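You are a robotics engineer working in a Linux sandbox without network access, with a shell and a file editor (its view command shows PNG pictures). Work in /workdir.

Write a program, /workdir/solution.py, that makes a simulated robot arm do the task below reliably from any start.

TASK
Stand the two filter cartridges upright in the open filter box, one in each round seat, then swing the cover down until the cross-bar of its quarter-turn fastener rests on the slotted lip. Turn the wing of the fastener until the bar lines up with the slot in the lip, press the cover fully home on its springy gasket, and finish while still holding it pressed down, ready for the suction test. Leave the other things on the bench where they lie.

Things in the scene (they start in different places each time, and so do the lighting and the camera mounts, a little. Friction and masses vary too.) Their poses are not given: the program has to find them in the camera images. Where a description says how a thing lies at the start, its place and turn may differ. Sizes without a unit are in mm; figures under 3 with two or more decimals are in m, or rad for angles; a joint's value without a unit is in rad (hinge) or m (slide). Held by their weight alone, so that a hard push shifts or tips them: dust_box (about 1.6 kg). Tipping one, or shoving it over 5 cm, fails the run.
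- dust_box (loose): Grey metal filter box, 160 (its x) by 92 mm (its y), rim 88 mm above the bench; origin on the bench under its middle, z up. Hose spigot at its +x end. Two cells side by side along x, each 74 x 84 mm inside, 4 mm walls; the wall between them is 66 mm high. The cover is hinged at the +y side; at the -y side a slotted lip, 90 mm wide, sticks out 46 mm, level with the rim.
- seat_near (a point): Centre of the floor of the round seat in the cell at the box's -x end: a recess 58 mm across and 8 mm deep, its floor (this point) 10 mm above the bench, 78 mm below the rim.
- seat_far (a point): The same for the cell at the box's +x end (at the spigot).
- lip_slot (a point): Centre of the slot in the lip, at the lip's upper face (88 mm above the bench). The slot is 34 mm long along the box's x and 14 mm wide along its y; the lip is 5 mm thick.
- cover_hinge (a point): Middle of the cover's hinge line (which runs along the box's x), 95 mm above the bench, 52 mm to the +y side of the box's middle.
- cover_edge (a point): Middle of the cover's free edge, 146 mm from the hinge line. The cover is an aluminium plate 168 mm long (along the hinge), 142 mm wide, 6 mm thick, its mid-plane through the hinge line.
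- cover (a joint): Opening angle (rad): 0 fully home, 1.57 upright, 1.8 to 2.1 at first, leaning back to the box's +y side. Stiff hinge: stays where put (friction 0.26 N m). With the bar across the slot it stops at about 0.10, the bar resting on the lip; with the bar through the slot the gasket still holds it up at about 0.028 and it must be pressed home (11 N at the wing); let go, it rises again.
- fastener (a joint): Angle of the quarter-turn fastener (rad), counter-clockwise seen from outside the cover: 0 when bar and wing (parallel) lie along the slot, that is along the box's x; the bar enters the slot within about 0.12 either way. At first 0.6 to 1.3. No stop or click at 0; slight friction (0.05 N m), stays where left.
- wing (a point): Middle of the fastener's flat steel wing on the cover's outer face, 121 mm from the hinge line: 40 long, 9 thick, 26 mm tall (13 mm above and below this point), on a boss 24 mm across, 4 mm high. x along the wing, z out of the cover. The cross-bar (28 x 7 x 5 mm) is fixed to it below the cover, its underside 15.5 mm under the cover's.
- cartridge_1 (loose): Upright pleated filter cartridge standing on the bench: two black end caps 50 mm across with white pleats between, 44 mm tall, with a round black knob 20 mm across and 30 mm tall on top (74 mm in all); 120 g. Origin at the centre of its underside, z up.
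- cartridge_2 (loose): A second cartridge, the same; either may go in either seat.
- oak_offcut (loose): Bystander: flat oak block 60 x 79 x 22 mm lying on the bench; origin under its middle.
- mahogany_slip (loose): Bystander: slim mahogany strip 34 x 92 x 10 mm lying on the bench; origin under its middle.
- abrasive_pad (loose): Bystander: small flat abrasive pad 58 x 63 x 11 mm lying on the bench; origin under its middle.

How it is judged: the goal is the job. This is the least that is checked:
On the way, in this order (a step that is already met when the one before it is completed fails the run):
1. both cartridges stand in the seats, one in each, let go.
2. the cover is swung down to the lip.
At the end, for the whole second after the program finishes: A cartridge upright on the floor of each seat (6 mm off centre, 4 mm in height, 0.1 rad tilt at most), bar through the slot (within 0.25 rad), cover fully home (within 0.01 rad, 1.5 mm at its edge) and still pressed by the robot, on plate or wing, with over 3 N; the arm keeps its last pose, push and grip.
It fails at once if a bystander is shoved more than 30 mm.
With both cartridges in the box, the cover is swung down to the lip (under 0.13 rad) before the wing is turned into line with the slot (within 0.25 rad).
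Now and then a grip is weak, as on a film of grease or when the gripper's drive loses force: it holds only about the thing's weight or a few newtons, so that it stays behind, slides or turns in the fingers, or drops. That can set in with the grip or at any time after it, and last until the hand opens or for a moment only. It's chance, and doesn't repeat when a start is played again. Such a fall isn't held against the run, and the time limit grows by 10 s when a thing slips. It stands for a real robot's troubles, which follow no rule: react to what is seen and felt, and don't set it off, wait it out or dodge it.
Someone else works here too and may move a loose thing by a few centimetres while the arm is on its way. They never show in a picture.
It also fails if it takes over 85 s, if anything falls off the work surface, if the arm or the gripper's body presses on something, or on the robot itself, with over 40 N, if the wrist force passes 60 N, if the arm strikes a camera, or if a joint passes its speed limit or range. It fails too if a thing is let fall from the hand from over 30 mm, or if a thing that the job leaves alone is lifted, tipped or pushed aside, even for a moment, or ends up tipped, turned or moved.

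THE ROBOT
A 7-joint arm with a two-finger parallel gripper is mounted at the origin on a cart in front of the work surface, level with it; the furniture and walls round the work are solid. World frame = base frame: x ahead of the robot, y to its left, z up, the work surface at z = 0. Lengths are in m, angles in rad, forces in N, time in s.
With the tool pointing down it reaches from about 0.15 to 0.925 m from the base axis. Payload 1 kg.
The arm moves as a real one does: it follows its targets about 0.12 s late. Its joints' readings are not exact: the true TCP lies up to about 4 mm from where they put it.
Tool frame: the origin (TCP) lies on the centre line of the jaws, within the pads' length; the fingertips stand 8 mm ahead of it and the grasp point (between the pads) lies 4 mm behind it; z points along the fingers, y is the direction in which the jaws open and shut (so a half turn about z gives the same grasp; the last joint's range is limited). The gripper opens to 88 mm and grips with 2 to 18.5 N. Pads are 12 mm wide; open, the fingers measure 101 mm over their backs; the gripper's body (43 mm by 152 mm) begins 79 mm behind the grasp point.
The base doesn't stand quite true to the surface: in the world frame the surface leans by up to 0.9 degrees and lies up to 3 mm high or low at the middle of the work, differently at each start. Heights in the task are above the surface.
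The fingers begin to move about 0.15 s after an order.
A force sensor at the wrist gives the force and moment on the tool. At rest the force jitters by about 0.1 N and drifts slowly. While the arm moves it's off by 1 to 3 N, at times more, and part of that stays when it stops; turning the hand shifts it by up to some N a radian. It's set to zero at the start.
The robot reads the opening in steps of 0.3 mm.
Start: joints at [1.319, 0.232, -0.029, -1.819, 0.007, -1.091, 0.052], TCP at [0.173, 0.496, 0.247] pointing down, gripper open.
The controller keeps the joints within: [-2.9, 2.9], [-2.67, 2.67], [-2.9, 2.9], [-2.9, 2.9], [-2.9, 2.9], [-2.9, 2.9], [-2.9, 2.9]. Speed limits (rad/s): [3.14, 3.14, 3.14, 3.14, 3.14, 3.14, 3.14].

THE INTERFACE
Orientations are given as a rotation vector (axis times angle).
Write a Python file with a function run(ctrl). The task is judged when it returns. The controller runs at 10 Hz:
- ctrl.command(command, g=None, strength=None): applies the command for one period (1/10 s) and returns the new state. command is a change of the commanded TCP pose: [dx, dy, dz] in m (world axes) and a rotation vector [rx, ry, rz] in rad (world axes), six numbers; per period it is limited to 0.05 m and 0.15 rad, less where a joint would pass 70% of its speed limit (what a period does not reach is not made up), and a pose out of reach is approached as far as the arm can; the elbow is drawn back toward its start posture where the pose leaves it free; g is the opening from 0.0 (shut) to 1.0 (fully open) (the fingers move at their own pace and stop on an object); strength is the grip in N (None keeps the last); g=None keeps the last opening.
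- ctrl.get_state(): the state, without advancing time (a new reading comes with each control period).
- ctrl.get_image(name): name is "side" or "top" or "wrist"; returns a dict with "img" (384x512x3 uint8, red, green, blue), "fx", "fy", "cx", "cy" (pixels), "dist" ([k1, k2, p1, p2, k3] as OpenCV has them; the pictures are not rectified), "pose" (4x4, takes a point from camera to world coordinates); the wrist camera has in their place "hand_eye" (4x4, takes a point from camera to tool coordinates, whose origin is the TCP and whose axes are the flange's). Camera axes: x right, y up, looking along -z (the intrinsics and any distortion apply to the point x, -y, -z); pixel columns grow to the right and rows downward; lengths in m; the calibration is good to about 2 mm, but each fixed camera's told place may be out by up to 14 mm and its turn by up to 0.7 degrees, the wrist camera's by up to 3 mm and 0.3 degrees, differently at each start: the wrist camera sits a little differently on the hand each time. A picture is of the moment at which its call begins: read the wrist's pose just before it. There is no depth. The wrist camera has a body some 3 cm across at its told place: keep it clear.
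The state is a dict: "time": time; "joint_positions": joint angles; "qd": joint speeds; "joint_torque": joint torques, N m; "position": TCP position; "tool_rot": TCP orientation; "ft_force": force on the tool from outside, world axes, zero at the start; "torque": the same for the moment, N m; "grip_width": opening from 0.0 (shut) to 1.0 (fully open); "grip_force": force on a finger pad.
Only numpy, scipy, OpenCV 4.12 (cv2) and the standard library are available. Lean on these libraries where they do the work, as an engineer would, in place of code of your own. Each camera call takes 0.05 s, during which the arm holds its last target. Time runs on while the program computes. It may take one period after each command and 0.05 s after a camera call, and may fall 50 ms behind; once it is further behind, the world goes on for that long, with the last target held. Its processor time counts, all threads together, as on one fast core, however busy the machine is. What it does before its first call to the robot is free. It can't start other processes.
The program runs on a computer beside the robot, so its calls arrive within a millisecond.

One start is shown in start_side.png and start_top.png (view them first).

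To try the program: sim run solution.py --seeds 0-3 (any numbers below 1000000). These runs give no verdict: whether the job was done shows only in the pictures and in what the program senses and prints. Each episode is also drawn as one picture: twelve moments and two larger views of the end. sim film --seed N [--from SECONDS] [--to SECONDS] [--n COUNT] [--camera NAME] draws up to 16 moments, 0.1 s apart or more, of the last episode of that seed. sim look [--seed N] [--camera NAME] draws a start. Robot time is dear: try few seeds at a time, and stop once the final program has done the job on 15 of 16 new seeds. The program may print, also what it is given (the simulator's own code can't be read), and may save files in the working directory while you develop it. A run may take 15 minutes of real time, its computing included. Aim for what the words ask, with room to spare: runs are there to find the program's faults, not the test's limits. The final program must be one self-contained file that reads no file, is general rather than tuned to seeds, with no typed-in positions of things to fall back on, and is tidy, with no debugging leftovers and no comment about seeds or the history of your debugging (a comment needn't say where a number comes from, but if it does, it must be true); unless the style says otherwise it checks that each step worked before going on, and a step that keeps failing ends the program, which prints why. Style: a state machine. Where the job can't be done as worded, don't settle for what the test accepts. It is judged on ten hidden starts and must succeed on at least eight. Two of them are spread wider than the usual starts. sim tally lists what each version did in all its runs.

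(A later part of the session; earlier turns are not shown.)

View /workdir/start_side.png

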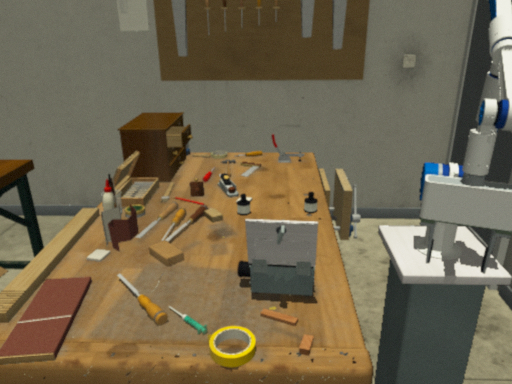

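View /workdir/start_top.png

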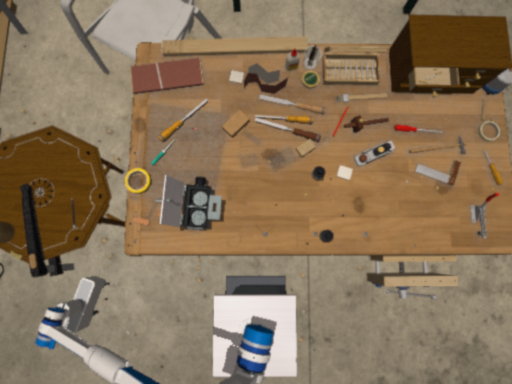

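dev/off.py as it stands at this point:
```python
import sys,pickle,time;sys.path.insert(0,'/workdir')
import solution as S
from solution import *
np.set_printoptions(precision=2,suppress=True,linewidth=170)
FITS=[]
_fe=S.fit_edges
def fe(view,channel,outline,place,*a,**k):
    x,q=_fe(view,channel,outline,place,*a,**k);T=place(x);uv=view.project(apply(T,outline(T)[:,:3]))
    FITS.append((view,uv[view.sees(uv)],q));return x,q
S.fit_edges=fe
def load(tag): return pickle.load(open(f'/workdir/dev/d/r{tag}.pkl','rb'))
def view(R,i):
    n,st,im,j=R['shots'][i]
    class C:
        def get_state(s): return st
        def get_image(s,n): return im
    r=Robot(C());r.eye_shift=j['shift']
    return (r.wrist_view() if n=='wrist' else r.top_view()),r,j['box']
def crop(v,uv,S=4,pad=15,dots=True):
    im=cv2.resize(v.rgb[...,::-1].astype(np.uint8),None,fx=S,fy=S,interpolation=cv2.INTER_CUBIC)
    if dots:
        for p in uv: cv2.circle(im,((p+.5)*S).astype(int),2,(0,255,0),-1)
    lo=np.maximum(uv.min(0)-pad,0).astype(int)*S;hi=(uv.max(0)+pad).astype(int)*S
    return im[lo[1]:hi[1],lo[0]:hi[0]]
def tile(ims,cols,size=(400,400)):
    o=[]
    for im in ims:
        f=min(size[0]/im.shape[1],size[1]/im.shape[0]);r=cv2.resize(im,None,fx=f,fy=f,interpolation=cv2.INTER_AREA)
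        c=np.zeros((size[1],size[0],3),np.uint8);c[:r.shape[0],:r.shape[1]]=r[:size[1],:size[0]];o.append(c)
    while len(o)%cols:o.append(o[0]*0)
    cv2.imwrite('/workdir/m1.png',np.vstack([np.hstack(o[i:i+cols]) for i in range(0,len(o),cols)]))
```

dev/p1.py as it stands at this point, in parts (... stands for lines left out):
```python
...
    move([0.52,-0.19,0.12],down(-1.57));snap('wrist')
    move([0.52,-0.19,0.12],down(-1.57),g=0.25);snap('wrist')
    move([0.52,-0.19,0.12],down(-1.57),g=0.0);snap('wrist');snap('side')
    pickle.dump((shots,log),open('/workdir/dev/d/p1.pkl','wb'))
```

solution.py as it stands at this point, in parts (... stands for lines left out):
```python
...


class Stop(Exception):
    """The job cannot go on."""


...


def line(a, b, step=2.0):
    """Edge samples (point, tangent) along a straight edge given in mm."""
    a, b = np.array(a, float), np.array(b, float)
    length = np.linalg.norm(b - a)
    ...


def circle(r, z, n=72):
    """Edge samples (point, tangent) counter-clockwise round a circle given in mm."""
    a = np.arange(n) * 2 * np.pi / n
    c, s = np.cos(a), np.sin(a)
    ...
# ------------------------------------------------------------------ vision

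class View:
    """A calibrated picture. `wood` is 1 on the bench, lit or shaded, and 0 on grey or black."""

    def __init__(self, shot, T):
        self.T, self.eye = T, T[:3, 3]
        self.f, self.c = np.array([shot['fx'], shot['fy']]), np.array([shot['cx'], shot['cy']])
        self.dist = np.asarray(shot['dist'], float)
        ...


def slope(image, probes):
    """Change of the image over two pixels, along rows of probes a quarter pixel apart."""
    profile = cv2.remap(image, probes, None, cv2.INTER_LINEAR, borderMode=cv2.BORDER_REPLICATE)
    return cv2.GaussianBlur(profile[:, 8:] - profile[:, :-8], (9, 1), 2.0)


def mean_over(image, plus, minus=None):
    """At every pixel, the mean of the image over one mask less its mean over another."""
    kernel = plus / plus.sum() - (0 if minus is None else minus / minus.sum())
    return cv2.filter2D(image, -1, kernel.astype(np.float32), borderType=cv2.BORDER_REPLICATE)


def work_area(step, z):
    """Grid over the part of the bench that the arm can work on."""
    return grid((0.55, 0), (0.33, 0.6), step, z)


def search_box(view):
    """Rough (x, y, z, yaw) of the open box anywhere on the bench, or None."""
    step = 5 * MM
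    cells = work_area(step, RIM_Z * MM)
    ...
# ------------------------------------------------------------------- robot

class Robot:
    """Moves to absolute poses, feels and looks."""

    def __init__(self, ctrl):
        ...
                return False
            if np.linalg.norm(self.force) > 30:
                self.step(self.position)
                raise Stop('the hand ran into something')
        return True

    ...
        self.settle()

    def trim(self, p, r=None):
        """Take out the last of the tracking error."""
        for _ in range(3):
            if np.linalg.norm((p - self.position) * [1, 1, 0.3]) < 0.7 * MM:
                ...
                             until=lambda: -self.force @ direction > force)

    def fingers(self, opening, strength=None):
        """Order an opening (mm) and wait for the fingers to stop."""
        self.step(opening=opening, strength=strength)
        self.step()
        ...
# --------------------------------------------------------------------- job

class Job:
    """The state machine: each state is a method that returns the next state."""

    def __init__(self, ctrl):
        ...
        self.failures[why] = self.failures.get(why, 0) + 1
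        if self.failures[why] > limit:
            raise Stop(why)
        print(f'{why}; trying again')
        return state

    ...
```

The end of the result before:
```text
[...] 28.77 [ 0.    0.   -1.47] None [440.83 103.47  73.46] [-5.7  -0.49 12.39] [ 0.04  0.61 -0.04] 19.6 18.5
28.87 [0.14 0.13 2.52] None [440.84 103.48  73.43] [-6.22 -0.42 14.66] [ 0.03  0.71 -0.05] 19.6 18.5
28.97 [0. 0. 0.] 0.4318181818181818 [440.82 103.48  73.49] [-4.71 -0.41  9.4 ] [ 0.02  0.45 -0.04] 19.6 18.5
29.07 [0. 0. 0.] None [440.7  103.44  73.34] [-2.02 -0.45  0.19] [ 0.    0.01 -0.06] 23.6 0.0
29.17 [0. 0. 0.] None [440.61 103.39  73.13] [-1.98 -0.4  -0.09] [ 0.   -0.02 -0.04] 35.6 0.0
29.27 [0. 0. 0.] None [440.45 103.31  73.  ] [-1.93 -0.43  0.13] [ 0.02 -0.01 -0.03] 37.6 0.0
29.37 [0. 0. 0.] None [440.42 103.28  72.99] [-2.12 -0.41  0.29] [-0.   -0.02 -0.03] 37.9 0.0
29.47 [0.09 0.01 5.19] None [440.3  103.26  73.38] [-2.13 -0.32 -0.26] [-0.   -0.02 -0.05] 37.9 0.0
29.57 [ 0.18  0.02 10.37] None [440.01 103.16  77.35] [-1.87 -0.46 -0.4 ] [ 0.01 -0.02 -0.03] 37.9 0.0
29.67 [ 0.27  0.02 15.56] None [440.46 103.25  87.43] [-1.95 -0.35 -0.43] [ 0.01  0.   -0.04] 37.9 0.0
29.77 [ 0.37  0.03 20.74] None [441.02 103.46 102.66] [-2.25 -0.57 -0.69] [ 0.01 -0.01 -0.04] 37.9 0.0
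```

```bash
cd /workdir; cp solution.py dev/v2.py; cat > solution.py <<'E'
"""Seat two filter cartridges in the filter box, lower its cover, line up the fastener, press home.

The top camera finds things roughly; the wrist camera fits their known edges just before each
use. The job is a state machine (class Job) whose states check their own result.
"""
import cv2
import numpy as np
from scipy.optimize import least_squares
from scipy.spatial.transform import Rotation as Rot, Slerp

MM = 1e-3
DT = 0.1
UP = np.array([0.0, 0.0, 1.0])

# Sizes in mm, each in its own thing's frame.
RIM_Z = 88
SEAT_X, SEAT_Z = 39, 10
SLOT_Y = -69
HINGE_Y, HINGE_Z = 52, 95
WING_R, WING_Z = 121, 20    # middle of the wing, from the hinge line and from the cover's mid-plane
CAP_R, CAP_Z = 25, 44
COLLAR_Z = 38               # where the pleats meet the top cap
KNOB_R, KNOB_Z = 10, 74
JAW, TIP = 88, 8            # full opening; fingertips ahead of the TCP
ON_LIP = 0.10               # rad, the cover with the bar resting on the lip

# Choices, in mm unless marked.
NARROW = 34                 # opening at which the fingers stay within a cartridge's outline
GRASP_Z = 58                # TCP above the underside of a held cartridge
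CARRY_Z = 172               # TCP height at which a held cartridge clears the rim, even if it slides
OVER_Z = 295                # TCP height at which the fingers clear the open cover
PRESS_Y = -40               # pressing here, inside the box's footprint, cannot tip it
GRIP = 18.5                 # N
PRESS = 22.0                # N; 11 N at the wing equals 14.5 N at PRESS_Y


class Stop(Exception):
    """The job cannot go on."""


# ---------------------------------------------------------------- geometry

def vec(*mm):
    return np.array(mm, float) * MM


def at_height(p, z):
    return np.array([p[0], p[1], z])


def pose(p, r=Rot.identity()):
    T = np.eye(4)
    T[:3, :3], T[:3, 3] = r.as_matrix(), p
    return T


def apply(T, p):
    return np.asarray(p, float) @ T[:3, :3].T + T[:3, 3]


def unapply(T, p):
    return (np.asarray(p, float) - T[:3, 3]) @ T[:3, :3]


def about(axis, angle):
    return Rot.from_euler(axis, angle)


def down(heading, lean=0.0):
    """Tool pointing down with its x axis (the camera's side) at this heading, leaning that way."""
    return about('z', heading) * about('y', lean) * about('x', np.pi)


def box_pose(x):
    """Pose of the box from its (x, y, z, yaw)."""
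    return pose(x[:3], about('z', x[3]))


def cover_pose(x):
    """Pose of the cover (origin on the hinge) from the box's (x, y, z, yaw) and the opening angle."""
    return box_pose(x) @ pose(vec(0, HINGE_Y, HINGE_Z), about('x', -x[4]))


def line(a, b):
    """Edge samples (point, tangent) along a straight edge given in mm."""
    a, b = np.array(a, float), np.array(b, float)
    length = np.linalg.norm(b - a)
    n = int(length / 2)
    t = (np.arange(n)[:, None] + 0.5) / n
    return np.c_[a + t * (b - a), np.tile((b - a) / length, (n, 1))] * MM


def circle(r, z, n=72):
    """Edge samples (point, tangent) counter-clockwise round a circle given in mm."""
    a = np.arange(n) * 2 * np.pi / n
    c, s = np.cos(a), np.sin(a)
    return np.c_[r * c, r * s, np.full(n, z), -s, c, np.zeros(n)] * MM


def plate_outline(eye, path, top, bottom):
    """Silhouette edge samples of a plate whose material lies left of `path`, seen from `eye`."""
    edges = []
    for a, b in zip(np.array(path[:-1], float), np.array(path[1:], float)):
        along = (b - a) / np.linalg.norm(b - a)
        z = bottom if (eye[:2] / MM - a) @ [along[1], -along[0]] > 0 else top
        edges.append(line((*(a + 2 * along), z), (*(b - 2 * along), z)))
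    return np.vstack(edges)


def corners(xs, ys, zs):
    return np.array([[x, y, z] for x in xs for y in ys for z in zs]) * MM


def grid(centre, half, step):
    """Level grid of points round a centre; `half` is its half size along x and y."""
    counts = np.round(np.broadcast_to(half, 2) / step)
    X, Y = np.meshgrid(*[step * np.arange(-n, n + 1) for n in counts], indexing='ij')
    return np.dstack([X, Y, 0 * X]) + centre


def work_area(step, z):
    """Grid over the part of the bench that the arm can work on."""
    return grid((0.54, 0, z), (0.32, 0.6), step)


# ------------------------------------------------------------------ vision

class View:
    """A calibrated picture.

    `wood` is about 1 on the bench, lit or shaded, and 0 on grey or black; `light` is log brightness.
    """

    def __init__(self, shot, T):
        self.T, self.eye = T, T[:3, 3]
        self.f, self.c = np.array([shot['fx'], shot['fy']]), np.array([shot['cx'], shot['cy']])
        self.dist = np.asarray(shot['dist'], float)
        self.rgb = shot['img'].astype(np.float32)
        total = self.rgb.sum(2) + 12
        warmth = (self.rgb[..., 0] - self.rgb[..., 2]) / total
        self.wood = warmth / max(float(np.percentile(warmth[::4, ::4], 85)), 0.1)
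        self.light = np.log(total)
        self.hidden = np.zeros(total.shape, np.uint8)

    def project(self, p):
        q = unapply(self.T, p)
        n = q[..., :2] * [1, -1] / np.maximum(-q[..., 2:], 1e-3)
        r2 = np.minimum((n * n).sum(-1, keepdims=True), 2)
        return n * (1 + self.dist[0] * r2 + self.dist[1] * r2 ** 2) * self.f + self.c

    def sample(self, channel, p):
        return pixels(channel, self.project(p))

    def hide(self, points):
        """Mark a convex body as blocking the view."""
        hull = cv2.convexHull(self.project(points).round().astype(np.int32))
        cv2.fillConvexPoly(self.hidden, hull, 1)

    def sees(self, uv):
        h, w = self.hidden.shape
        u, v = uv.round().astype(int).T
        inside = (u > 1) & (u < w - 2) & (v > 1) & (v < h - 2)
        return inside & (self.hidden[v.clip(0, h - 1), u.clip(0, w - 1)] == 0)

    def trace(self, T, edges):
        """Pixels of a body's edge samples, and the unit normals that point to the edges' right."""
        uv = self.project(apply(T, edges[:, :3]))
        tangent = self.project(apply(T, edges[:, :3] + edges[:, 3:])) - uv
        return uv, tangent[:, ::-1] * [-1, 1] / np.linalg.norm(tangent, axis=1, keepdims=True)


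def pixels(image, uv):
    return cv2.remap(image, uv.astype(np.float32), None, cv2.INTER_LINEAR,
                     borderMode=cv2.BORDER_REPLICATE)


def slope(image, probes):
    """Change of the image over two pixels, along rows of probes a quarter pixel apart."""
    profile = pixels(image, probes)
    return cv2.GaussianBlur(profile[:, 8:] - profile[:, :-8], (9, 1), 2.0)


def fit_edges(view, channel, outline, place, x0, sigma, contrast, reaches):
    """Fit a rigid body's edges to a picture, searching `reaches` pixels in turn.

    place(x) is the body's pose and outline(pose) its edge samples; `channel` rises by `contrast`
    or more from each edge's left to its right. x is drawn toward x0 on the scale of sigma.
    Returns x and the share of the samples that found their edge.
    """
    x0, sigma = np.array(x0, float), np.array(sigma, float)
    u = np.zeros(len(x0))
    for reach in reaches:
        T = place(x0 + sigma * u)
        edges = outline(T)
        edges = edges[view.sees(view.project(apply(T, edges[:, :3])))]
        if len(edges) < 15:
            return x0, 0.0
        uv, normal = view.trace(T, edges)
        offsets = np.arange(-reach - 1, reach + 1.01, 0.25)
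        probes = uv[:, None] + offsets[:, None] * normal[:, None]
        rise = slope(channel, probes)
        found = rise.max(1) > contrast
        # The channel picks the edge; the plain colours, which blend linearly, place it.
        near = np.abs(np.arange(rise.shape[1]) - rise.argmax(1)[:, None]) <= 4
        sharp = np.linalg.norm(slope(view.rgb, probes), axis=2)
        target = uv + offsets[4:-4][(sharp * near).argmax(1)][:, None] * normal

        def miss(u):
            return ((view.project(apply(place(x0 + sigma * u), edges[:, :3])) - target) * normal).sum(1)

        u = least_squares(lambda u: np.r_[miss(u)[found], 0.5 * u], u, loss='cauchy',
                          f_scale=max(0.6, reach / 4), max_nfev=12).x
    return x0 + sigma * u, np.mean(found & (np.abs(miss(u)) < 1.0))


def mean_over(image, plus, minus=None):
    """At every pixel, the mean of the image over one mask less its mean over another."""
    kernel = plus / plus.sum() - (0 if minus is None else minus / minus.sum())
    return cv2.filter2D(image, -1, kernel.astype(np.float32), borderType=cv2.BORDER_REPLICATE)


def best_match(cells, step, half, yaws, score):
    """Slide and turn a template over a grid; score(x, y) is given the template's coordinates in mm.

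    Returns the best score with its place and turn.
    """
    k = grid(np.zeros(3), half, step) / MM
    best = (-np.inf, None, None)
    for yaw in yaws:
        c, s = np.cos(yaw), np.sin(yaw)
        S = score(k[..., 0] * c + k[..., 1] * s, k[..., 1] * c - k[..., 0] * s)
        i = np.unravel_index(S.argmax(), S.shape)
        if S[i] > best[0]:
            best = (S[i], cells[i], yaw)
    return best


def search_box(view):
    """Rough (x, y, z, yaw) of the open box anywhere on the bench, or None."""
    step = 5 * MM
    cells = work_area(step, RIM_Z * MM)
    wood, light = view.sample(view.wood, cells).clip(0, 1), view.sample(view.light, cells)
    floor = view.sample(view.light, work_area(step, SEAT_Z * MM))

    def score(x, y):
        body = (abs(x) < 80) & (abs(y) < 46)
        lip = (abs(x) < 45) & (y < -46) & (y > -92)
        bench = (abs(x) < 65) & (y < -52) & (y > -112) & ~lip
        seats = np.hypot(abs(x) - SEAT_X, y) < 26
        rim = body & ((abs(x) > 70) | (abs(y) > 36))
        return (mean_over(wood, bench, 3 * lip + body)
                + 0.3 * np.minimum(mean_over(floor, seats) - mean_over(light, rim), 1.2)
                + 0.2 * np.minimum(mean_over(light, lip, rim), 1.2))

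    match, p, yaw = best_match(cells, step, 0.13, np.arange(-np.pi, np.pi, 0.13), score)
    return np.array([p[0], p[1], 0, yaw]) if match > 0.6 else None


def fit_box(view, box):
    """The open box's (x, y, z, yaw), within some centimetres of `box`, from its lip; or None."""
    step, slot = 2 * MM, vec(0, SLOT_Y, RIM_Z)
    cells = grid(apply(box_pose(box), slot), 0.11, step)
    wood, light = view.sample(view.wood, cells).clip(0, 1), view.sample(view.light, cells)

    def score(x, y):
        hole = (abs(x) < 17) & (abs(y) < 7)
        plate = (abs(x) < 45) & (abs(y) < 23)
        bench = (abs(x) < 55) & (y < 10) & (y > -33) & ~plate
        rim = (abs(x) < 45) & (y > 23) & (y < 30)
        return (mean_over(wood, bench + 2 * hole, plate & ~hole)
                + 0.2 * np.minimum(mean_over(light, plate & ~hole, rim), 1.2))

    def outline(T):
        paths = ([(-45, -54), (-45, -92), (45, -92), (45, -54)],
                 [(-17, -76), (-17, -62), (17, -62), (17, -76), (-17, -76)])
        return np.vstack([plate_outline(unapply(T, view.eye), path, RIM_Z, RIM_Z - 5) for path in paths])

    _, p, yaw = best_match(cells, step, 0.066, box[3] + np.arange(-0.42, 0.43, 0.07), score)
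    x, support = fit_edges(view, view.wood, outline, box_pose, [*(p - about('z', yaw).apply(slot)), yaw],
                           [0.02, 0.02, 0.01, 0.2], 0.2, (8, 4, 2, 2))
    return x if support > 0.55 else None


def fit_cover(view, box):
    """The box's (x, y, z, yaw) and the opening angle, from the lowered cover's outline; or None."""
    step, middle = 3 * MM, vec(0, -23, 105)
    cells = grid(apply(box_pose(box), middle), 0.16, step)
    wood = view.sample(view.wood, cells).clip(0, 1)

    def score(x, y):
        plate = (abs(x) < 84) & (abs(y) < 71)
        border = plate & ((abs(x) > 72) | (abs(y) > 59))
        return mean_over(wood, (abs(x) < 96) & (abs(y) < 83) & ~plate, border)

    def outline(T):
        path = [(-84, -4), (-84, -146), (84, -146), (84, -4), (-84, -4)]
        return plate_outline(unapply(T, view.eye), path, 2.5, -2.5)

    _, p, yaw = best_match(cells, step, 0.126, box[3] + np.arange(-0.36, 0.37, 0.06), score)
    x, support = fit_edges(view, view.wood, outline, cover_pose,
                           [*(p - about('z', yaw).apply(middle)), yaw, ON_LIP],
                           [0.02, 0.02, 0.01, 0.2, 0.1], 0.2, (16, 8, 4, 2, 2))
    return x if support > 0.45 else None


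def wing_angle(view, cover):
    """The fastener's angle: the turn at which two long edges flank the wing's top; or None."""
    along, across = np.meshgrid(np.arange(-17, 17.1, 1.0), np.arange(-9, 9.1, 0.5), indexing='ij')
    strip, gap = np.dstack([along, across, 0 * along]) * MM, 17
    top = cover @ pose(vec(0, -WING_R, WING_Z + 10))
    angles, scores = np.arange(-1.2, 1.94, 0.02), []
    for angle in angles:
        patch = view.sample(view.light, apply(top @ pose(np.zeros(3), about('z', angle)), strip))
        edge = np.abs(patch[1:-1, 2:] - patch[1:-1, :-2]) - np.abs(patch[2:, 1:-1] - patch[:-2, 1:-1]) / 2
        edge = np.sqrt(edge.clip(0, 0.6)).mean(0)
        scores.append(np.sqrt(edge[gap:] * edge[:-gap]).max())
    return angles[np.argmax(scores)] if max(scores) > 1.8 * np.median(scores) else None


def greyness(view, cells):
    return 1 - np.abs(view.sample(view.wood, cells)).clip(0, 1)


def dark_spots(view, cells, step, allowed, before=None):
    """Allowed cells under a cartridge-sized spot, the likeliest first.

    A spot is dark and colourless, or has turned colourless since the view `before`.
    """
    grey, light = greyness(view, cells), view.sample(view.light, cells)
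    dark = (np.median(light) - light).clip(0, 1)
    likeness = grey * np.minimum(2 * dark, 1) + 0.3 * dark
    if before is not None:
        likeness = np.maximum(likeness, 1.3 * (grey - greyness(before, cells)))
    r = np.linalg.norm(grid(np.zeros(3), 0.046, step), axis=2) / MM
    S = mean_over(likeness, r < 23, (r > 33) & (r < 46)) * allowed
    spots = []
    while len(spots) < 4 and S.max() > 0.25:
        spots.append(cells[np.unravel_index(S.argmax(), S.shape)])
        S[np.linalg.norm(cells - spots[-1], axis=2) < 0.045] = 0
    return spots


def fit_upright(view, guess):
    """Underside centre of an upright cartridge, from its silhouette; or None."""
    caps = np.vstack([circle(CAP_R - 0.2, CAP_Z - 1), circle(CAP_R - 0.2, 1)])    # the rims are rounded
    body = np.vstack([caps, circle(KNOB_R + 0.5, KNOB_Z)])[:, :3]

    def outline(T):
        hull = cv2.convexHull(view.project(apply(T, body)).astype(np.float32), returnPoints=False)[:, 0]
        return caps[hull[hull < len(caps)]]

    x, support = fit_edges(view, view.wood + 0.3 * view.light, outline, pose, guess,
                           (0.02, 0.02, 0.01), 0.2, (12, 6, 3, 2))
    return x if support > 0.55 and abs(x[2] - guess[2]) < 0.018 else None


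def fit_collar(view, places, sigma):
    """Underside centre of an upright cartridge at one of `places`, or None.

    It is found by the arc where its top cap meets its pleats, which needs no background and so
    also shows in the hand and in the box.
    """
    places = places.reshape(-1, 3)
    middle = places.mean(0)
    toward = (view.eye - middle)[:2]
    arc = circle(CAP_R - 0.2, COLLAR_Z, 120)
    arc = arc[arc[:, :2] @ toward > 0.6 * CAP_R * MM * np.linalg.norm(toward)]
    _, normal = view.trace(pose(middle), arc)
    uv = view.project(places[:, None] + arc[:, :3])
    rise = pixels(view.light, uv + 1.5 * normal) - pixels(view.light, uv - 1.2 * normal)
    matches = places[(rise > 0.3).mean(1) > 0.7]
    if len(matches) == 0:
        return None
    # The bottom cap may draw a like arc, but always on the camera's side of the collar.
    ray = matches + vec(0, 0, COLLAR_Z) - view.eye
    guess = matches[np.argmax(np.hypot(ray[:, 0], ray[:, 1]) / -ray[:, 2])]
    x, support = fit_edges(view, view.light, lambda T: arc, pose, guess, sigma, 0.25, (3, 2, 2))
    return x if support > 0.6 else None


def find_lying(view, near):
    """Knob centre of a cartridge on its side and the heading in which the knob points, or None."""
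    step = 1.5 * MM
    cells = grid(near + vec(0, 0, CAP_R), 0.09, step)
    grey = greyness(view, cells)

    def score(x, y):
        body = (x > -37) & (x < 7) & (abs(y) < CAP_R)
        knob = (x >= 7) & (x < 37) & (abs(y) < KNOB_R)
        return mean_over(grey, body + 2 * knob, (abs(x) < 45) & (abs(y) < 33) & ~body & ~knob)

    match, p, heading = best_match(cells, step, 0.056, np.arange(-np.pi, np.pi, 0.08), score)
    return (p + about('z', heading).apply(vec(23, 0, 0)), heading) if match > 0.55 else None


# ------------------------------------------------------------------- robot

class Robot:
    """Moves to absolute poses, feels and looks."""

    def __init__(self, ctrl):
        self.ctrl = ctrl
        self.state = ctrl.get_state()
        self.p, self.r = self.position, self.rotation       # the pose being steered to
        self.eye_shift = np.zeros(3)                        # correction to the wrist camera's told place
        self.rest_force = np.zeros(3)

    @property
    def position(self):
        return np.array(self.state['position'])

    @property
    def rotation(self):
        return Rot.from_rotvec(self.state['tool_rot'])

    @property
    def opening(self):
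        return self.state['grip_width'] * JAW

    @property
    def force(self):
        return self.state['ft_force'] - self.rest_force

    def step(self, p=None, r=None, opening=None):
        p, r = self.p if p is None else p, self.r if r is None else r
        self.state = self.ctrl.command(np.r_[p - self.p, (r * self.r.inv()).as_rotvec()],
                                       None if opening is None else opening / JAW, GRIP)
        self.p, self.r = np.array(p), r

    def settle(self):
        """Come to rest in free space, and count pose and force on from what is read there."""
        self.step()
        for _ in range(5):
            p, r = self.position, self.rotation
            self.step()
            if np.linalg.norm(self.position - p) < 0.7 * MM and (self.rotation * r.inv()).magnitude() < 0.003:
                break
        self.p, self.r = self.position, self.rotation
        self.rest_force = np.array(self.state['ft_force'])

    def move(self, *points, r=None, speed=0.35, spin=1.45, opening=None, until=None):
        """Pass smoothly through the points while turning to r. False if until() ended the move."""
        points = np.array([self.p, *points])
        r = self.r if r is None else r
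        along = np.r_[0, np.cumsum(np.linalg.norm(np.diff(points, axis=0), axis=1) + 1e-9)]
        n = int(max(along[-1] / speed, (r * self.r.inv()).magnitude() / spin) / DT) + 1
        share = np.linspace(0, 1, n + 1)
        path = np.column_stack([np.interp(share * along[-1], along, c) for c in points.T] + [share])
        ramp = 4 if along[-1] / n > 0.012 or (n > 5 and speed > 0.1) else 2
        steps = np.column_stack([np.convolve(c, np.ones(ramp) / ramp) for c in np.diff(path, axis=0).T])
        turn = Slerp([0, 1], Rot.concatenate([self.r, r]))
        for *p, s in path[0] + np.cumsum(steps, axis=0):
            self.step(np.array(p), turn(min(s, 1)), opening)
            if until is not None and until():
                return False
            if np.linalg.norm(self.force) > 30:
                self.step(self.position, self.rotation)
                raise Stop('the hand ran into something')
        return True

    def go(self, *points, **how):
        self.move(*points, **how)
        self.settle()

    def trim(self, p, r):
        """Take out the last of the tracking error."""
        for _ in range(2):
            if (np.linalg.norm((p - self.position) * [1, 1, 0.3]) < 0.9 * MM
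                    and (r * self.rotation.inv()).magnitude() < 0.02):
                break
            self.go(p, r=r, speed=0.1)

    def enter(self, *points, **how):
        """Move into a tight place. If something is in the way, back out and return False."""
        start = self.p
        clear = self.move(*points, until=lambda: np.linalg.norm(self.force) > 6, **how)
        if not clear:
            self.step(self.position + 5 * MM * UP)
            self.move(start)
        self.settle()
        return clear

    def touch(self, depth, force, speed=0.014):
        """Creep down until something pushes back, then ease off. False if nothing did."""
        touched = not self.move(self.p - depth * UP, speed=speed, until=lambda: self.force[2] > force)
        if touched:
            self.step(self.position)
        return touched

    def fingers(self, opening):
        """Order an opening (mm) and wait for the fingers to stop."""
        self.step(opening=opening)
        self.step()
        for _ in range(15):
            before = self.opening
            self.step()
            if abs(self.opening - before) < 0.5:
                break

    def top_view(self):
        shot = self.ctrl.get_image('top')
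        return View(shot, np.array(shot['pose']))

    def wrist_view(self):
        self.state = self.ctrl.get_state()
        tool = pose(self.position, self.rotation)
        shot = self.ctrl.get_image('wrist')
        view = View(shot, tool @ pose(self.eye_shift) @ shot['hand_eye'])
        half = self.opening / 2
        for side in (-1, 1):
            view.hide(apply(tool, corners((-9, 9), side * np.array([half - 3, half + 11]), (TIP + 2, -45))))
            view.hide(apply(tool, corners((-14, 14), side * np.array([half, half + 20]), (-35, -80))))
        return view


# --------------------------------------------------------------------- job

class Job:
    """The state machine: each state is a method that returns the next state."""

    def __init__(self, ctrl):
        self.robot = Robot(ctrl)
        self.home = self.robot.position     # out of the top camera's way
        self.failures = {}
        self.first_view = None
        self.box = None                     # x, y, z, yaw
        self.seats = [SEAT_X, -SEAT_X]      # box x of the seats still empty
        self.spots = []                     # where cartridges seem to be
        self.blanks = []                    # spots that proved to be something else
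        self.cartridge = None               # underside centre of the one being fetched
        self.free_place = None              # where a cartridge last stood on the bench
        self.hang = None                    # underside centre of the held one, from the TCP
        self.lip_height = None              # TCP height with the fingertips on the lowered cover
        self.wing_guess = 0.95              # the fastener angle from which the camera looks at the wing

    def run(self):
        state = self.find_box
        while state is not None:
            state = state()

    # Helpers.

    def retry(self, state, why, limit=3):
        self.failures[why] = self.failures.get(why, 0) + 1
        if self.failures[why] > limit:
            raise Stop(why)
        print(f'{why}; trying again')
        return state

    def on_box(self, *mm):
        return apply(box_pose(self.box), vec(*mm))

    def in_box(self, p):
        return unapply(box_pose(self.box), p) / MM

    def facing_cover(self):
        """Jaws along the hinge, camera on the lip's side."""
        return down(self.box[3] - np.pi / 2)

    def travel(self, goal, r, opening=None):
        """Go somewhere, over the open cover if either end of the way lies behind it."""
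        start = self.robot.p
        behind = self.in_box([start, goal])[:, 1].max() > 30
        height = max(start[2], goal[2], self.box[2] + OVER_Z * MM * behind)
        self.robot.go(at_height(start, height), at_height(goal, height), goal, r=r, opening=opening, speed=0.42)

    def update_box(self, view):
        box = fit_box(view, self.box)
        if box is not None:
            self.box = box
        return box is not None

    def off_box(self, cells):
        x, y, _ = np.moveaxis(self.in_box(cells), -1, 0)
        return ~(((x > -100) & (x < 125) & (y > -62) & (y < 150)) | ((abs(x) < 50) & (abs(y) < 97)))

    def list_spots(self, view, before=None):
        step = 3 * MM
        cells = work_area(step, 0.035)
        allowed = self.off_box(cells) & (np.linalg.norm(cells, axis=2) < 0.86)
        for blank in self.blanks:
            allowed &= np.linalg.norm(cells - blank, axis=2) > 0.03
        self.spots = dark_spots(view, cells, step, allowed, before)[:len(self.seats)]

    def slide_in_hand(self, view):
        """Measure how the cartridge hangs. Returns how far (m) it has slid, or None if it is gone."""
        tcp = self.robot.position
        places = tcp + self.hang + np.outer(np.arange(-30, 7, 0.5) * MM, UP)
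        sideways = np.outer([-1.5, 0, 1.5], self.robot.rotation.apply(vec(0, 1, 0)))
        seen = fit_collar(view, places[:, None] + sideways, (0.0005, 0.0005, 0.02))
        if seen is None or not self.holding():
            return None
        slide, self.hang = self.hang[2] - (seen - tcp)[2], seen - tcp
        return slide

    def holding(self):
        return 2 * KNOB_R - 3 < self.robot.opening < 2 * KNOB_R + 5

    # Finding things.

    def find_box(self):
        self.first_view = self.robot.top_view()
        self.box = search_box(self.first_view)
        if self.box is None:
            return self.retry(self.find_box, 'the box is not to be seen')
        self.list_spots(self.first_view)
        return self.calibrate

    def calibrate(self):
        """See the lip from two turns of the hand: the two results differ by the camera's offset."""
        robot, slots, turns = self.robot, [], []
        for heading in (0.7, -np.pi / 2):
            r = down(self.box[3] + heading)
            self.travel(self.on_box(0, SLOT_Y - 15, 190) - r.apply(vec(75, 0, 0)), r)
            if not self.update_box(robot.wrist_view()):
                self.travel(self.home, down(0))
                return self.retry(self.find_box, 'the lip is not where the box seemed to be')
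            slots.append(self.on_box(0, SLOT_Y, RIM_Z)[:2])
            turns.append(robot.rotation.as_matrix()[:2, :2])
        shift = np.linalg.solve(turns[0] - turns[1], slots[1] - slots[0])
        if np.linalg.norm(shift) > 6 * MM:
            return self.retry(self.calibrate, 'the box moved between two looks')
        robot.eye_shift[:2] += shift
        self.box[:2] += turns[1] @ shift
        return self.approach

    def survey(self):
        """Look the whole bench over for the cartridges still wanted."""
        self.travel(self.home, down(0))
        self.list_spots(self.robot.top_view(), self.first_view)
        return self.approach

    def approach(self):
        """Look closely at the next spot."""
        if not self.spots:
            return self.retry(self.survey, 'no cartridge is to be seen')
        spot, r = self.spots.pop(0), self.facing_cover()
        self.travel(at_height(spot, self.box[2] + 0.15) - r.apply(vec(20, 0, 0)), r, NARROW)
        view, step = self.robot.wrist_view(), 2 * MM
        cells = grid(at_height(spot, self.box[2] + 0.035), 0.1, step)
        near = dark_spots(view, cells, step, self.off_box(cells))
        for guess in sorted(near, key=lambda p: np.linalg.norm(p - spot)):
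            found = fit_upright(view, at_height(guess, self.box[2]))
            if found is not None:
                self.cartridge = self.free_place = found
                return self.grasp
        lying = find_lying(view, at_height(spot, self.box[2]))
        if lying is not None and self.free_place is not None:
            self.cartridge = at_height(lying[0], self.box[2])
            return self.stand_up
        self.blanks.append(spot)
        return self.approach

    # Cartridges.

    def grasp(self):
        """Take a last look, grip the knob and make sure that the cartridge comes along."""
        robot, r = self.robot, self.facing_cover()
        self.travel(self.cartridge + vec(0, 0, 110), r, NARROW)
        base = fit_collar(robot.wrist_view(), grid(self.cartridge, 6 * MM, MM), (0.01, 0.01, 1e-5))
        if base is None:
            return self.look_again('the cartridge is no longer where it was seen')
        self.cartridge = base
        robot.trim(base + vec(0, 0, 110), r)
        if not robot.enter(base + vec(0, 0, GRASP_Z), speed=0.12):
            return self.look_again('the fingers met something on the way to the knob')
        robot.fingers(0)
        self.hang = base - robot.position
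        gripped_at = robot.p
        if self.holding():
            robot.go(gripped_at + vec(0, 0, 15), speed=0.1)
            slide = self.slide_in_hand(robot.wrist_view())
            if slide is not None and slide < 4 * MM and robot.state['grip_force'] > GRIP / 2:
                return self.carry
            if self.holding():
                robot.touch(15 * MM, 2.5, speed=0.02)
        robot.fingers(NARROW)
        robot.go(gripped_at + vec(0, 0, 55))
        return self.retry(self.grasp, 'the grip did not hold')

    def look_again(self, why):
        if not self.off_box(self.cartridge):
            return self.retry(self.recover, why)
        self.spots.insert(0, self.cartridge)
        return self.retry(self.approach, why)

    def carry(self):
        robot, over = self.robot, self.on_box(self.seats[0], -8, CARRY_Z)
        height = max(over[2], robot.p[2])
        if not robot.move(at_height(robot.p, height), at_height(over, height), over,
                          until=lambda: not self.holding()):
            return self.retry(self.recover, 'the cartridge dropped')
        robot.settle()
        return self.seat

    def seat(self):
        """Lower the cartridge until it stands on the seat's floor, and let go."""
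        robot = self.robot
        view = robot.wrist_view()
        if self.slide_in_hand(view) is None and not self.holding():
            return self.retry(self.recover, 'the cartridge dropped')
        if not self.update_box(view):
            robot.go(robot.p + vec(0, 0, 15))
            return self.retry(self.seat, 'the lip is not to be seen')
        r, floor = self.facing_cover(), self.on_box(self.seats[0], 0, SEAT_Z)
        goal = floor - self.hang
        robot.go(at_height(goal, robot.p[2] - 5 * MM), r=r, speed=0.15)
        if not robot.enter(goal + vec(0, 0, 14), speed=0.16):
            return self.retry(self.seat, 'the cartridge met something on the way into the box')
        self.slide_in_hand(robot.wrist_view())
        goal = floor - self.hang
        for nudge in ((0, 0), (0, 3), (0, -3), (3, 0), (-3, 0), (0, 0)):
            if not self.holding():
                break
            robot.trim(goal + vec(*nudge, 13), r)
            robot.touch(25 * MM, 2.5)
            if robot.position[2] - goal[2] < 5.5 * MM:      # any higher, it stands on the seat's edge
                break
        robot.fingers(NARROW + 4)
        robot.go(at_height(robot.p, self.box[2] + CARRY_Z * MM), speed=0.25)
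        return self.inspect

    def recover(self):
        """After a drop, rise to where the lip and both cells can be seen."""
        robot = self.robot
        robot.step(robot.position, opening=NARROW + 4)
        robot.settle()
        self.travel(self.on_box(0, -5, 225), self.facing_cover())
        return self.inspect

    def inspect(self):
        """See where the cartridge has ended up: in a seat, beside one, on the lip, or elsewhere."""
        view = self.robot.wrist_view()
        lip_clear = self.update_box(view)
        for x in self.seats:
            floor = self.on_box(x, 0, SEAT_Z)
            base = fit_collar(view, grid(floor, 16 * MM, MM), (0.01, 0.01, 1e-5))
            if base is None:
                continue
            if np.linalg.norm(base - floor) < 5 * MM:
                self.seats.remove(x)
                return self.approach if self.seats else self.close_cover
            self.cartridge = base + vec(0, 0, 4)
            self.seats.sort(key=lambda seat: seat != x)
            return self.retry(self.grasp, 'the cartridge stands beside its seat')
        step = 2 * MM
        cells = grid(self.on_box(0, SLOT_Y, RIM_Z + CAP_Z), 0.1, step)
        x, y, _ = np.moveaxis(self.in_box(cells), -1, 0)
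        for guess in dark_spots(view, cells, step, (abs(x) < 48) & (y < -45) & (y > -95))[:1]:
            base = fit_upright(view, guess - vec(0, 0, CAP_Z))
            if base is not None:
                self.cartridge = at_height(base, self.box[2] + RIM_Z * MM)
                return self.retry(self.grasp, 'the cartridge stands on the lip')
        return self.retry(self.survey, 'the cartridge is not in a seat')

    def stand_up(self):
        """Grip a fallen cartridge aslant by its knob, turn it upright and set it on the bench."""
        robot, r = self.robot, self.facing_cover()
        self.travel(self.cartridge + vec(0, 0, 150) - r.apply(vec(70, 0, 0)), r, NARROW + 6)
        lying = find_lying(robot.wrist_view(), self.cartridge)
        if lying is None:
            return self.retry(self.survey, 'the fallen cartridge has rolled away')
        knob, heading = lying
        outward = np.arctan2(knob[1], knob[0])
        # The last joint cannot turn the hand right round; the pads turn the knob the rest of the way.
        heading = outward + np.clip((heading - outward + np.pi) % (2 * np.pi) - np.pi, -2.7, 2.7)
        lean, above = np.pi / 6, at_height(knob, self.box[2] + 0.15)
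        robot.move((robot.p + above) / 2, r=down((heading + self.box[3] - np.pi / 2) / 2))
        r = down(heading, lean)
        robot.go(above, r=r)
        before = knob - r.apply(vec(0, 0, 60))
        robot.go(before, r=r)
        robot.trim(before, r)
        if robot.enter(knob, speed=0.1):
            robot.fingers(0)
        robot.go(above, speed=0.2)
        if self.holding():
            stand = self.free_place + vec(0, 0, 60)
            across = np.arctan2(stand[1], stand[0]) + np.pi / 2
            above = at_height(stand, above[2])
            robot.move((robot.p + above) / 2, r=down((heading + across) / 2))
            heading, r = across, down(across, lean - np.pi / 2)
            robot.go(above, r=r)
            robot.go(stand + vec(0, 0, 14), r=r, speed=0.2)
            robot.touch(28 * MM, 2.5, speed=0.02)
            robot.fingers(NARROW + 20)
            robot.move(stand - r.apply(vec(0, 0, 30)), stand - r.apply(vec(0, 0, 30)) + vec(0, 0, 60))
        robot.go(above + vec(0, 0, 15), r=down((heading + self.box[3] - np.pi / 2) / 2), opening=NARROW)
        self.spots.insert(0, above)
        return self.retry(self.approach, 'a cartridge had fallen over')

    # Cover.

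    def close_cover(self):
        """Push the cover over from behind, a finger on either side of the wing, down to the lip."""
        robot, radius = self.robot, 128
        arc = [self.on_box(0, HINGE_Y - radius * np.cos(a), HINGE_Z + radius * np.sin(a) + TIP)
               for a in np.linspace(2.25, 0.17, 20)]
        self.travel(self.on_box(0, 170, 200), self.facing_cover(), JAW)
        swung = robot.move(*arc, speed=0.13, until=lambda: np.linalg.norm(robot.force) > 9)
        touched = swung and robot.touch(18 * MM, 4, speed=0.01)
        self.lip_height = robot.position[2]
        expected = HINGE_Z + radius * np.sin(ON_LIP) + 3 + TIP
        if touched and abs(self.in_box(robot.position)[2] - expected) < 7:
            robot.move(robot.p + vec(0, 0, 55))
            return self.check_wing
        robot.step(robot.position + vec(0, 0, 5))
        self.travel(self.on_box(0, 0, OVER_Z), self.facing_cover())
        self.update_box(robot.wrist_view())
        return self.retry(self.close_cover, 'the cover did not come down to the lip', limit=2)

    def check_wing(self):
        """See that the cover is down and how the wing stands."""
        robot = self.robot
        robot.go(self.on_box(0, SLOT_Y, 175), r=down(self.box[3] + self.wing_guess), opening=70)
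        view = robot.wrist_view()
        x = fit_cover(view, self.box)
        angle = None if x is None else wing_angle(view, cover_pose(x))
        if angle is None:
            self.wing_guess = (self.wing_guess + 0.45) % 1.5
            return self.retry(self.check_wing, 'the cover or its wing is not to be seen')
        self.box, self.cover, self.wing_guess = x[:4], cover_pose(x), angle
        if x[4] > ON_LIP + 0.035:
            return self.retry(self.close_cover, 'the cover did not come down to the lip', limit=2)
        return self.press if abs(angle) < 0.09 else self.turn_wing

    def turn_wing(self):
        robot, tilt = self.robot, Rot.from_matrix(self.cover[:3, :3])
        wing, above = (apply(self.cover, vec(0, -WING_R, z)) for z in (WING_Z, WING_Z + 33))
        r = tilt * down(self.wing_guess)
        robot.go(above, r=r, opening=NARROW)
        robot.trim(above, r)
        if robot.enter(wing, speed=0.1):
            robot.fingers(0)
            if robot.opening > 5:
                robot.move(wing, r=tilt * down(0), spin=0.9)
                robot.step()
                self.wing_guess = 0.0
            robot.fingers(NARROW)
            robot.move(above, speed=0.2)
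        self.turns += 1
        return self.check_wing if self.turns == 1 else self.retry(self.check_wing, 'the wing did not turn')

    def press(self):
        """Press the plate with the shut fingertips until it meets its hard stop, and stay there."""
        robot = self.robot
        robot.go(self.on_box(0, PRESS_Y, 165), self.on_box(0, PRESS_Y, 123), r=down(self.box[3]),
                 opening=0, speed=0.15)
        forces, heights = [], []
        while len(forces) < 60 and not (len(forces) > 4 and np.allclose(forces[-5:], PRESS, atol=3)):
            f = robot.force
            forces.append(f[2])
            heights.append(robot.position[2])
            # Yielding sideways keeps the arm's own flexing from dragging the box.
            robot.step(robot.p + vec(*(0.06 * f[:2]), -np.clip(0.075 * (PRESS - f[2]), -1, 1.5)))
        pressed = abs(forces[-1] - PRESS) < 3
        through = self.lip_height - heights[-1] > 8 * MM
        firm = heights[np.argmax(np.array(forces) > PRESS - 5)] - heights[-1] < 0.6 * MM
        if pressed and through and firm:
            print(f'Done: the cover is home and held with {forces[-1]:.0f} N')
            return None
        robot.move(robot.p + vec(0, 0, 60), speed=0.15)
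        self.wing_guess = 0.4
        return self.retry(self.check_wing, 'the cover did not go home', limit=2)


def run(ctrl):
    try:
        Job(ctrl).run()
    except Stop as why:
        print('Stopped:', why)
E
python3 - <<'E'
s=open('/workdir/solution.py').read()
s=s.replace("""        self.wing_guess = 0.95              # the fastener angle from which the camera looks at the wing
""","""        self.cover = None                   # pose of the lowered cover
        self.wing_guess = 0.95              # the fastener's likeliest angle
        self.turns = 0                      # tries at turning the wing
""")
s=s.replace("        lip_clear = self.update_box(view)\n","        self.update_box(view)\n")
open('/workdir/solution.py','w').write(s)
E
cat > dev/t8.py <<'E'
from off import *
import glob
# collar search: empty seats must give None, filled seats the centre; in-hand scan
for tag in (20,2,3,6,13,16,23):
    R=load(tag)
    idx=[i for i,s in enumerate(R['shots']) if s[3] and s[3]['state']=='seat']
    for i in (2,idx[3],idx[7]):
        v,r,b=view(R,i);o=[]
        for x in (39,-39):
            g=apply(box_pose(b),vec(x,0,10));t=time.time();d=fit_collar(v,grid(g,16*MM,MM),(.01,.01,1e-5));o.append(None if d is None else ((d-g)/MM)[:2])
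        print(tag,i,o,round(time.time()-t,3))
    o=[]
    for i,s in enumerate(R['shots']):
        if s[3] and s[3]['state'] in('seat','carry') and s[1]['grip_force']>10:
            v,r,b=view(R,i);j=Job.__new__(Job);j.robot=r;j.hang=vec(0,0,-57);sl=j.slide_in_hand(v);o.append(None if sl is None else round(float(sl/MM),1))
    print('  hand',o)
    for k,uv,q,x in R['fits']:
        if R['shots'][k][3]['state']=='grasp' and len(uv)>40:
            v,r,b=view(R,k);d=fit_collar(v,grid(x,6*MM,MM),(.01,.01,1e-5));print('  bench',None if d is None else (d-x)/MM,'lying:',find_lying(v,x))
sh,_=pickle.load(open('/workdir/dev/d/p1.pkl','rb'));shot=sh[0][2]
for s in range(1,25):
    shot['img']=cv2.imread(f'/workdir/dev/top/{s}.png')[...,::-1];v=View(shot,shot['pose'])
    j=Job.__new__(Job);j.box=search_box(v);j.blanks=[];j.seats=[1,2,3];j.list_spots(v);print(s,j.box,np.array(j.spots)[:,:2].ravel())
E
python3 dev/t8.py
```

```text
20 2 [None, None] 0.004
20 9 [array([0.55, 0.76]), None] 0.003
20 16 [array([0.99, 0.47]), array([-0.5 ,  0.65])] 0.01
  hand [-0.9, -0.8, -0.7, -2.6, -2.4, -2.6]
  bench [-0.24  0.63 -0.  ] lying: None
  bench [-0.25  0.63  0.  ] lying: (array([ 0.59, -0.23,  0.03]), np.float64(-1.941592653589792))
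2 2 [None, None] 0.003
2 15 [array([-0.37,  0.24]), None] 0.004
2 29 [array([0.35, 0.26]), array([-1.1 , -0.14])] 0.01
  hand [-0.2, -0.1, -0.0, -0.1, 0.2, 0.1, 0.2, 0.3, 0.3, 0.2, 0.3, 0.4, 0.4, 0.3, 0.4, 0.4, 0.6, 0.5, 0.3]
  bench [-0.01 -0.01  0.  ] lying: (array([ 0.57, -0.25,  0.02]), np.float64(-1.6215926535897918))
  bench [-0.09  0.06  0.  ] lying: (array([ 0.54, -0.33,  0.02]), np.float64(-1.6215926535897918))
3 2 [None, None] 0.003
3 13 [array([-0.21,  0.13]), None] 0.003
3 25 [array([1.07, 0.13]), array([-0.7 , -0.28])] 0.011
  hand [-0.8, -1.5, -1.4, -0.8, -0.8, -1.1, -1.1, -0.8, -0.8, -1.0, -1.2, -1.0, -0.8, -0.6, -0.5]
  bench [-0.32  0.26  0.  ] lying: (array([ 0.61, -0.15,  0.02]), np.float64(-0.9815926535897912))
  bench [-0.44  0.32  0.  ] lying: (array([ 0.53, -0.19,  0.02]), np.float64(-0.9815926535897912))
6 2 [None, None] 0.003
6 14 [array([ 0.54, -0.06]), None] 0.004
6 27 [array([1.14, 0.12]), array([0.94, 0.32])] 0.009
  hand [0.1, -0.0, -0.1, 0.4, 0.4, 0.1, 0.1, -0.0, 0.0, 0.0, -0.4, -0.1, 0.1, 0.0, -0.2, -0.0, -0.1]
  bench [-0.01  0.12  0.  ] lying: None
  bench [-0.08  0.16  0.  ] lying: (array([ 0.52, -0.29,  0.03]), np.float64(-1.2215926535897914))
13 2 [None, None] 0.003
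13 15 [array([-0.48, -0.45]), None] 0.003
13 30 [array([-0.01, -0.49]), array([-0.41, -0.16])] 0.01
  hand [-0.9, -1.0, -1.0, -1.2, -1.2, -1.2, -1.1, -1.0, -1.1, -1.4, -1.5, -1.5, -1.6, -1.5, -1.5, -1.3, -1.7, -1.3, -1.3, -1.4]
  bench [0.03 0.34 0.  ] lying: None
  bench [0.08 0.41 0.  ] lying: None
16 2 [None, None] 0.003
16 15 [array([-0.31,  0.11]), None] 0.003
16 27 [array([-0.12,  0.16]), array([-0.12,  0.18])] 0.01
  hand [-0.7, -0.8, -1.1, -1.1, -1.1, -0.7, -0.8, -0.7, -1.0, -0.7, -0.8, -1.0, -0.9, -0.9, -1.0, -1.0, -0.8]
  bench [-0.05  0.53  0.  ] lying: None
  bench [-0.03  0.55  0.  ] lying: None
23 2 [None, None] 0.003
23 15 [array([-0.72,  0.42]), None] 0.003
23 29 [array([-0.19,  0.38]), array([-0.35,  0.53])] 0.012
  hand [-1.0, -1.2, -1.1, -0.9, -1.0, -1.0, -1.0, -1.1, -1.1, -1.8, -1.5, -1.8, -1.7, -1.5, -1.5, -1.3, -1.2, -1.6, -1.3]
  bench [-0.03  0.63  0.  ] lying: (array([ 0.43, -0.29,  0.03]), np.float64(-1.6215926535897918))
  bench [-0.07  0.53  0.  ] lying: (array([ 0.68, -0.3 ,  0.03]), np.float64(-1.6215926535897918))
1 [0.54 0.15 0.   0.37] [ 0.53 -0.23  0.6  -0.3   0.69 -0.47]
2 [ 0.59  0.04  0.   -0.28] [ 0.54 -0.21  0.5  -0.29  0.7  -0.5 ]
3 [0.54 0.04 0.   0.37] [ 0.58 -0.14  0.49 -0.16  0.22 -0.56]
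4 [ 0.46  0.13  0.   -0.28] [ 0.54 -0.21  0.44 -0.35  0.68 -0.51]
5 [ 0.45  0.17  0.   -0.15] [ 0.5  -0.22  0.42 -0.33  0.26 -0.45]
6 [0.47 0.04 0.   0.24] [ 0.64 -0.14  0.48 -0.24  0.26 -0.44]
7 [ 0.44  0.17  0.   -0.15] [ 0.59 -0.34  0.5  -0.16  0.28 -0.43]
8 [0.55 0.26 0.   0.24] [ 0.44 -0.32  0.5  -0.37  0.69 -0.5 ]
9 [ 0.6  -0.07  0.    0.24] [ 0.37 -0.24  0.45 -0.22  0.68 -0.53]
10 [0.45 0.05 0.   0.11] [ 0.58 -0.26  0.49 -0.18  0.71 -0.49]
11 [ 0.57  0.12  0.   -0.41] [ 0.44 -0.3   0.29 -0.27  0.66 -0.53]
12 [ 0.56  0.17  0.   -0.28] [ 0.44 -0.32  0.35 -0.23  0.68 -0.51]
13 [ 0.61  0.07  0.   -0.15] [ 0.66 -0.19  0.46 -0.33  0.7  -0.49]
14 [0.56 0.1  0.   0.24] [ 0.46 -0.24  0.35 -0.31  0.69 -0.52]
15 [ 0.45  0.06  0.   -0.28] [ 0.32 -0.32  0.45 -0.28  0.26 -0.47]
16 [ 0.5  -0.04  0.   -0.15] [ 0.48 -0.33  0.57 -0.17  0.23 -0.56]
17 [ 0.55  0.06  0.   -0.02] [ 0.48 -0.21  0.44 -0.3   0.28 -0.47]
18 [ 0.54  0.17  0.   -0.28] [ 0.42 -0.31  0.41 -0.17  0.69 -0.52]
19 [ 0.51  0.15  0.   -0.28] [ 0.42 -0.33  0.55 -0.18  0.69 -0.51]
20 [ 0.57  0.01  0.   -0.02] [ 0.44 -0.13  0.5  -0.26  0.59  0.29]
21 [ 0.45  0.14  0.   -0.28] [ 0.47 -0.35  0.51 -0.24  0.66 -0.51]
22 [0.55 0.14 0.   0.11] [ 0.45 -0.31  0.47 -0.23  0.67 -0.52]
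23 [ 0.47  0.12  0.   -0.28] [ 0.4  -0.23  0.62 -0.26  0.68 -0.5 ]
24 [ 0.59 -0.03  0.   -0.02] [ 0.49 -0.35  0.38 -0.25  0.22 -0.56]
```

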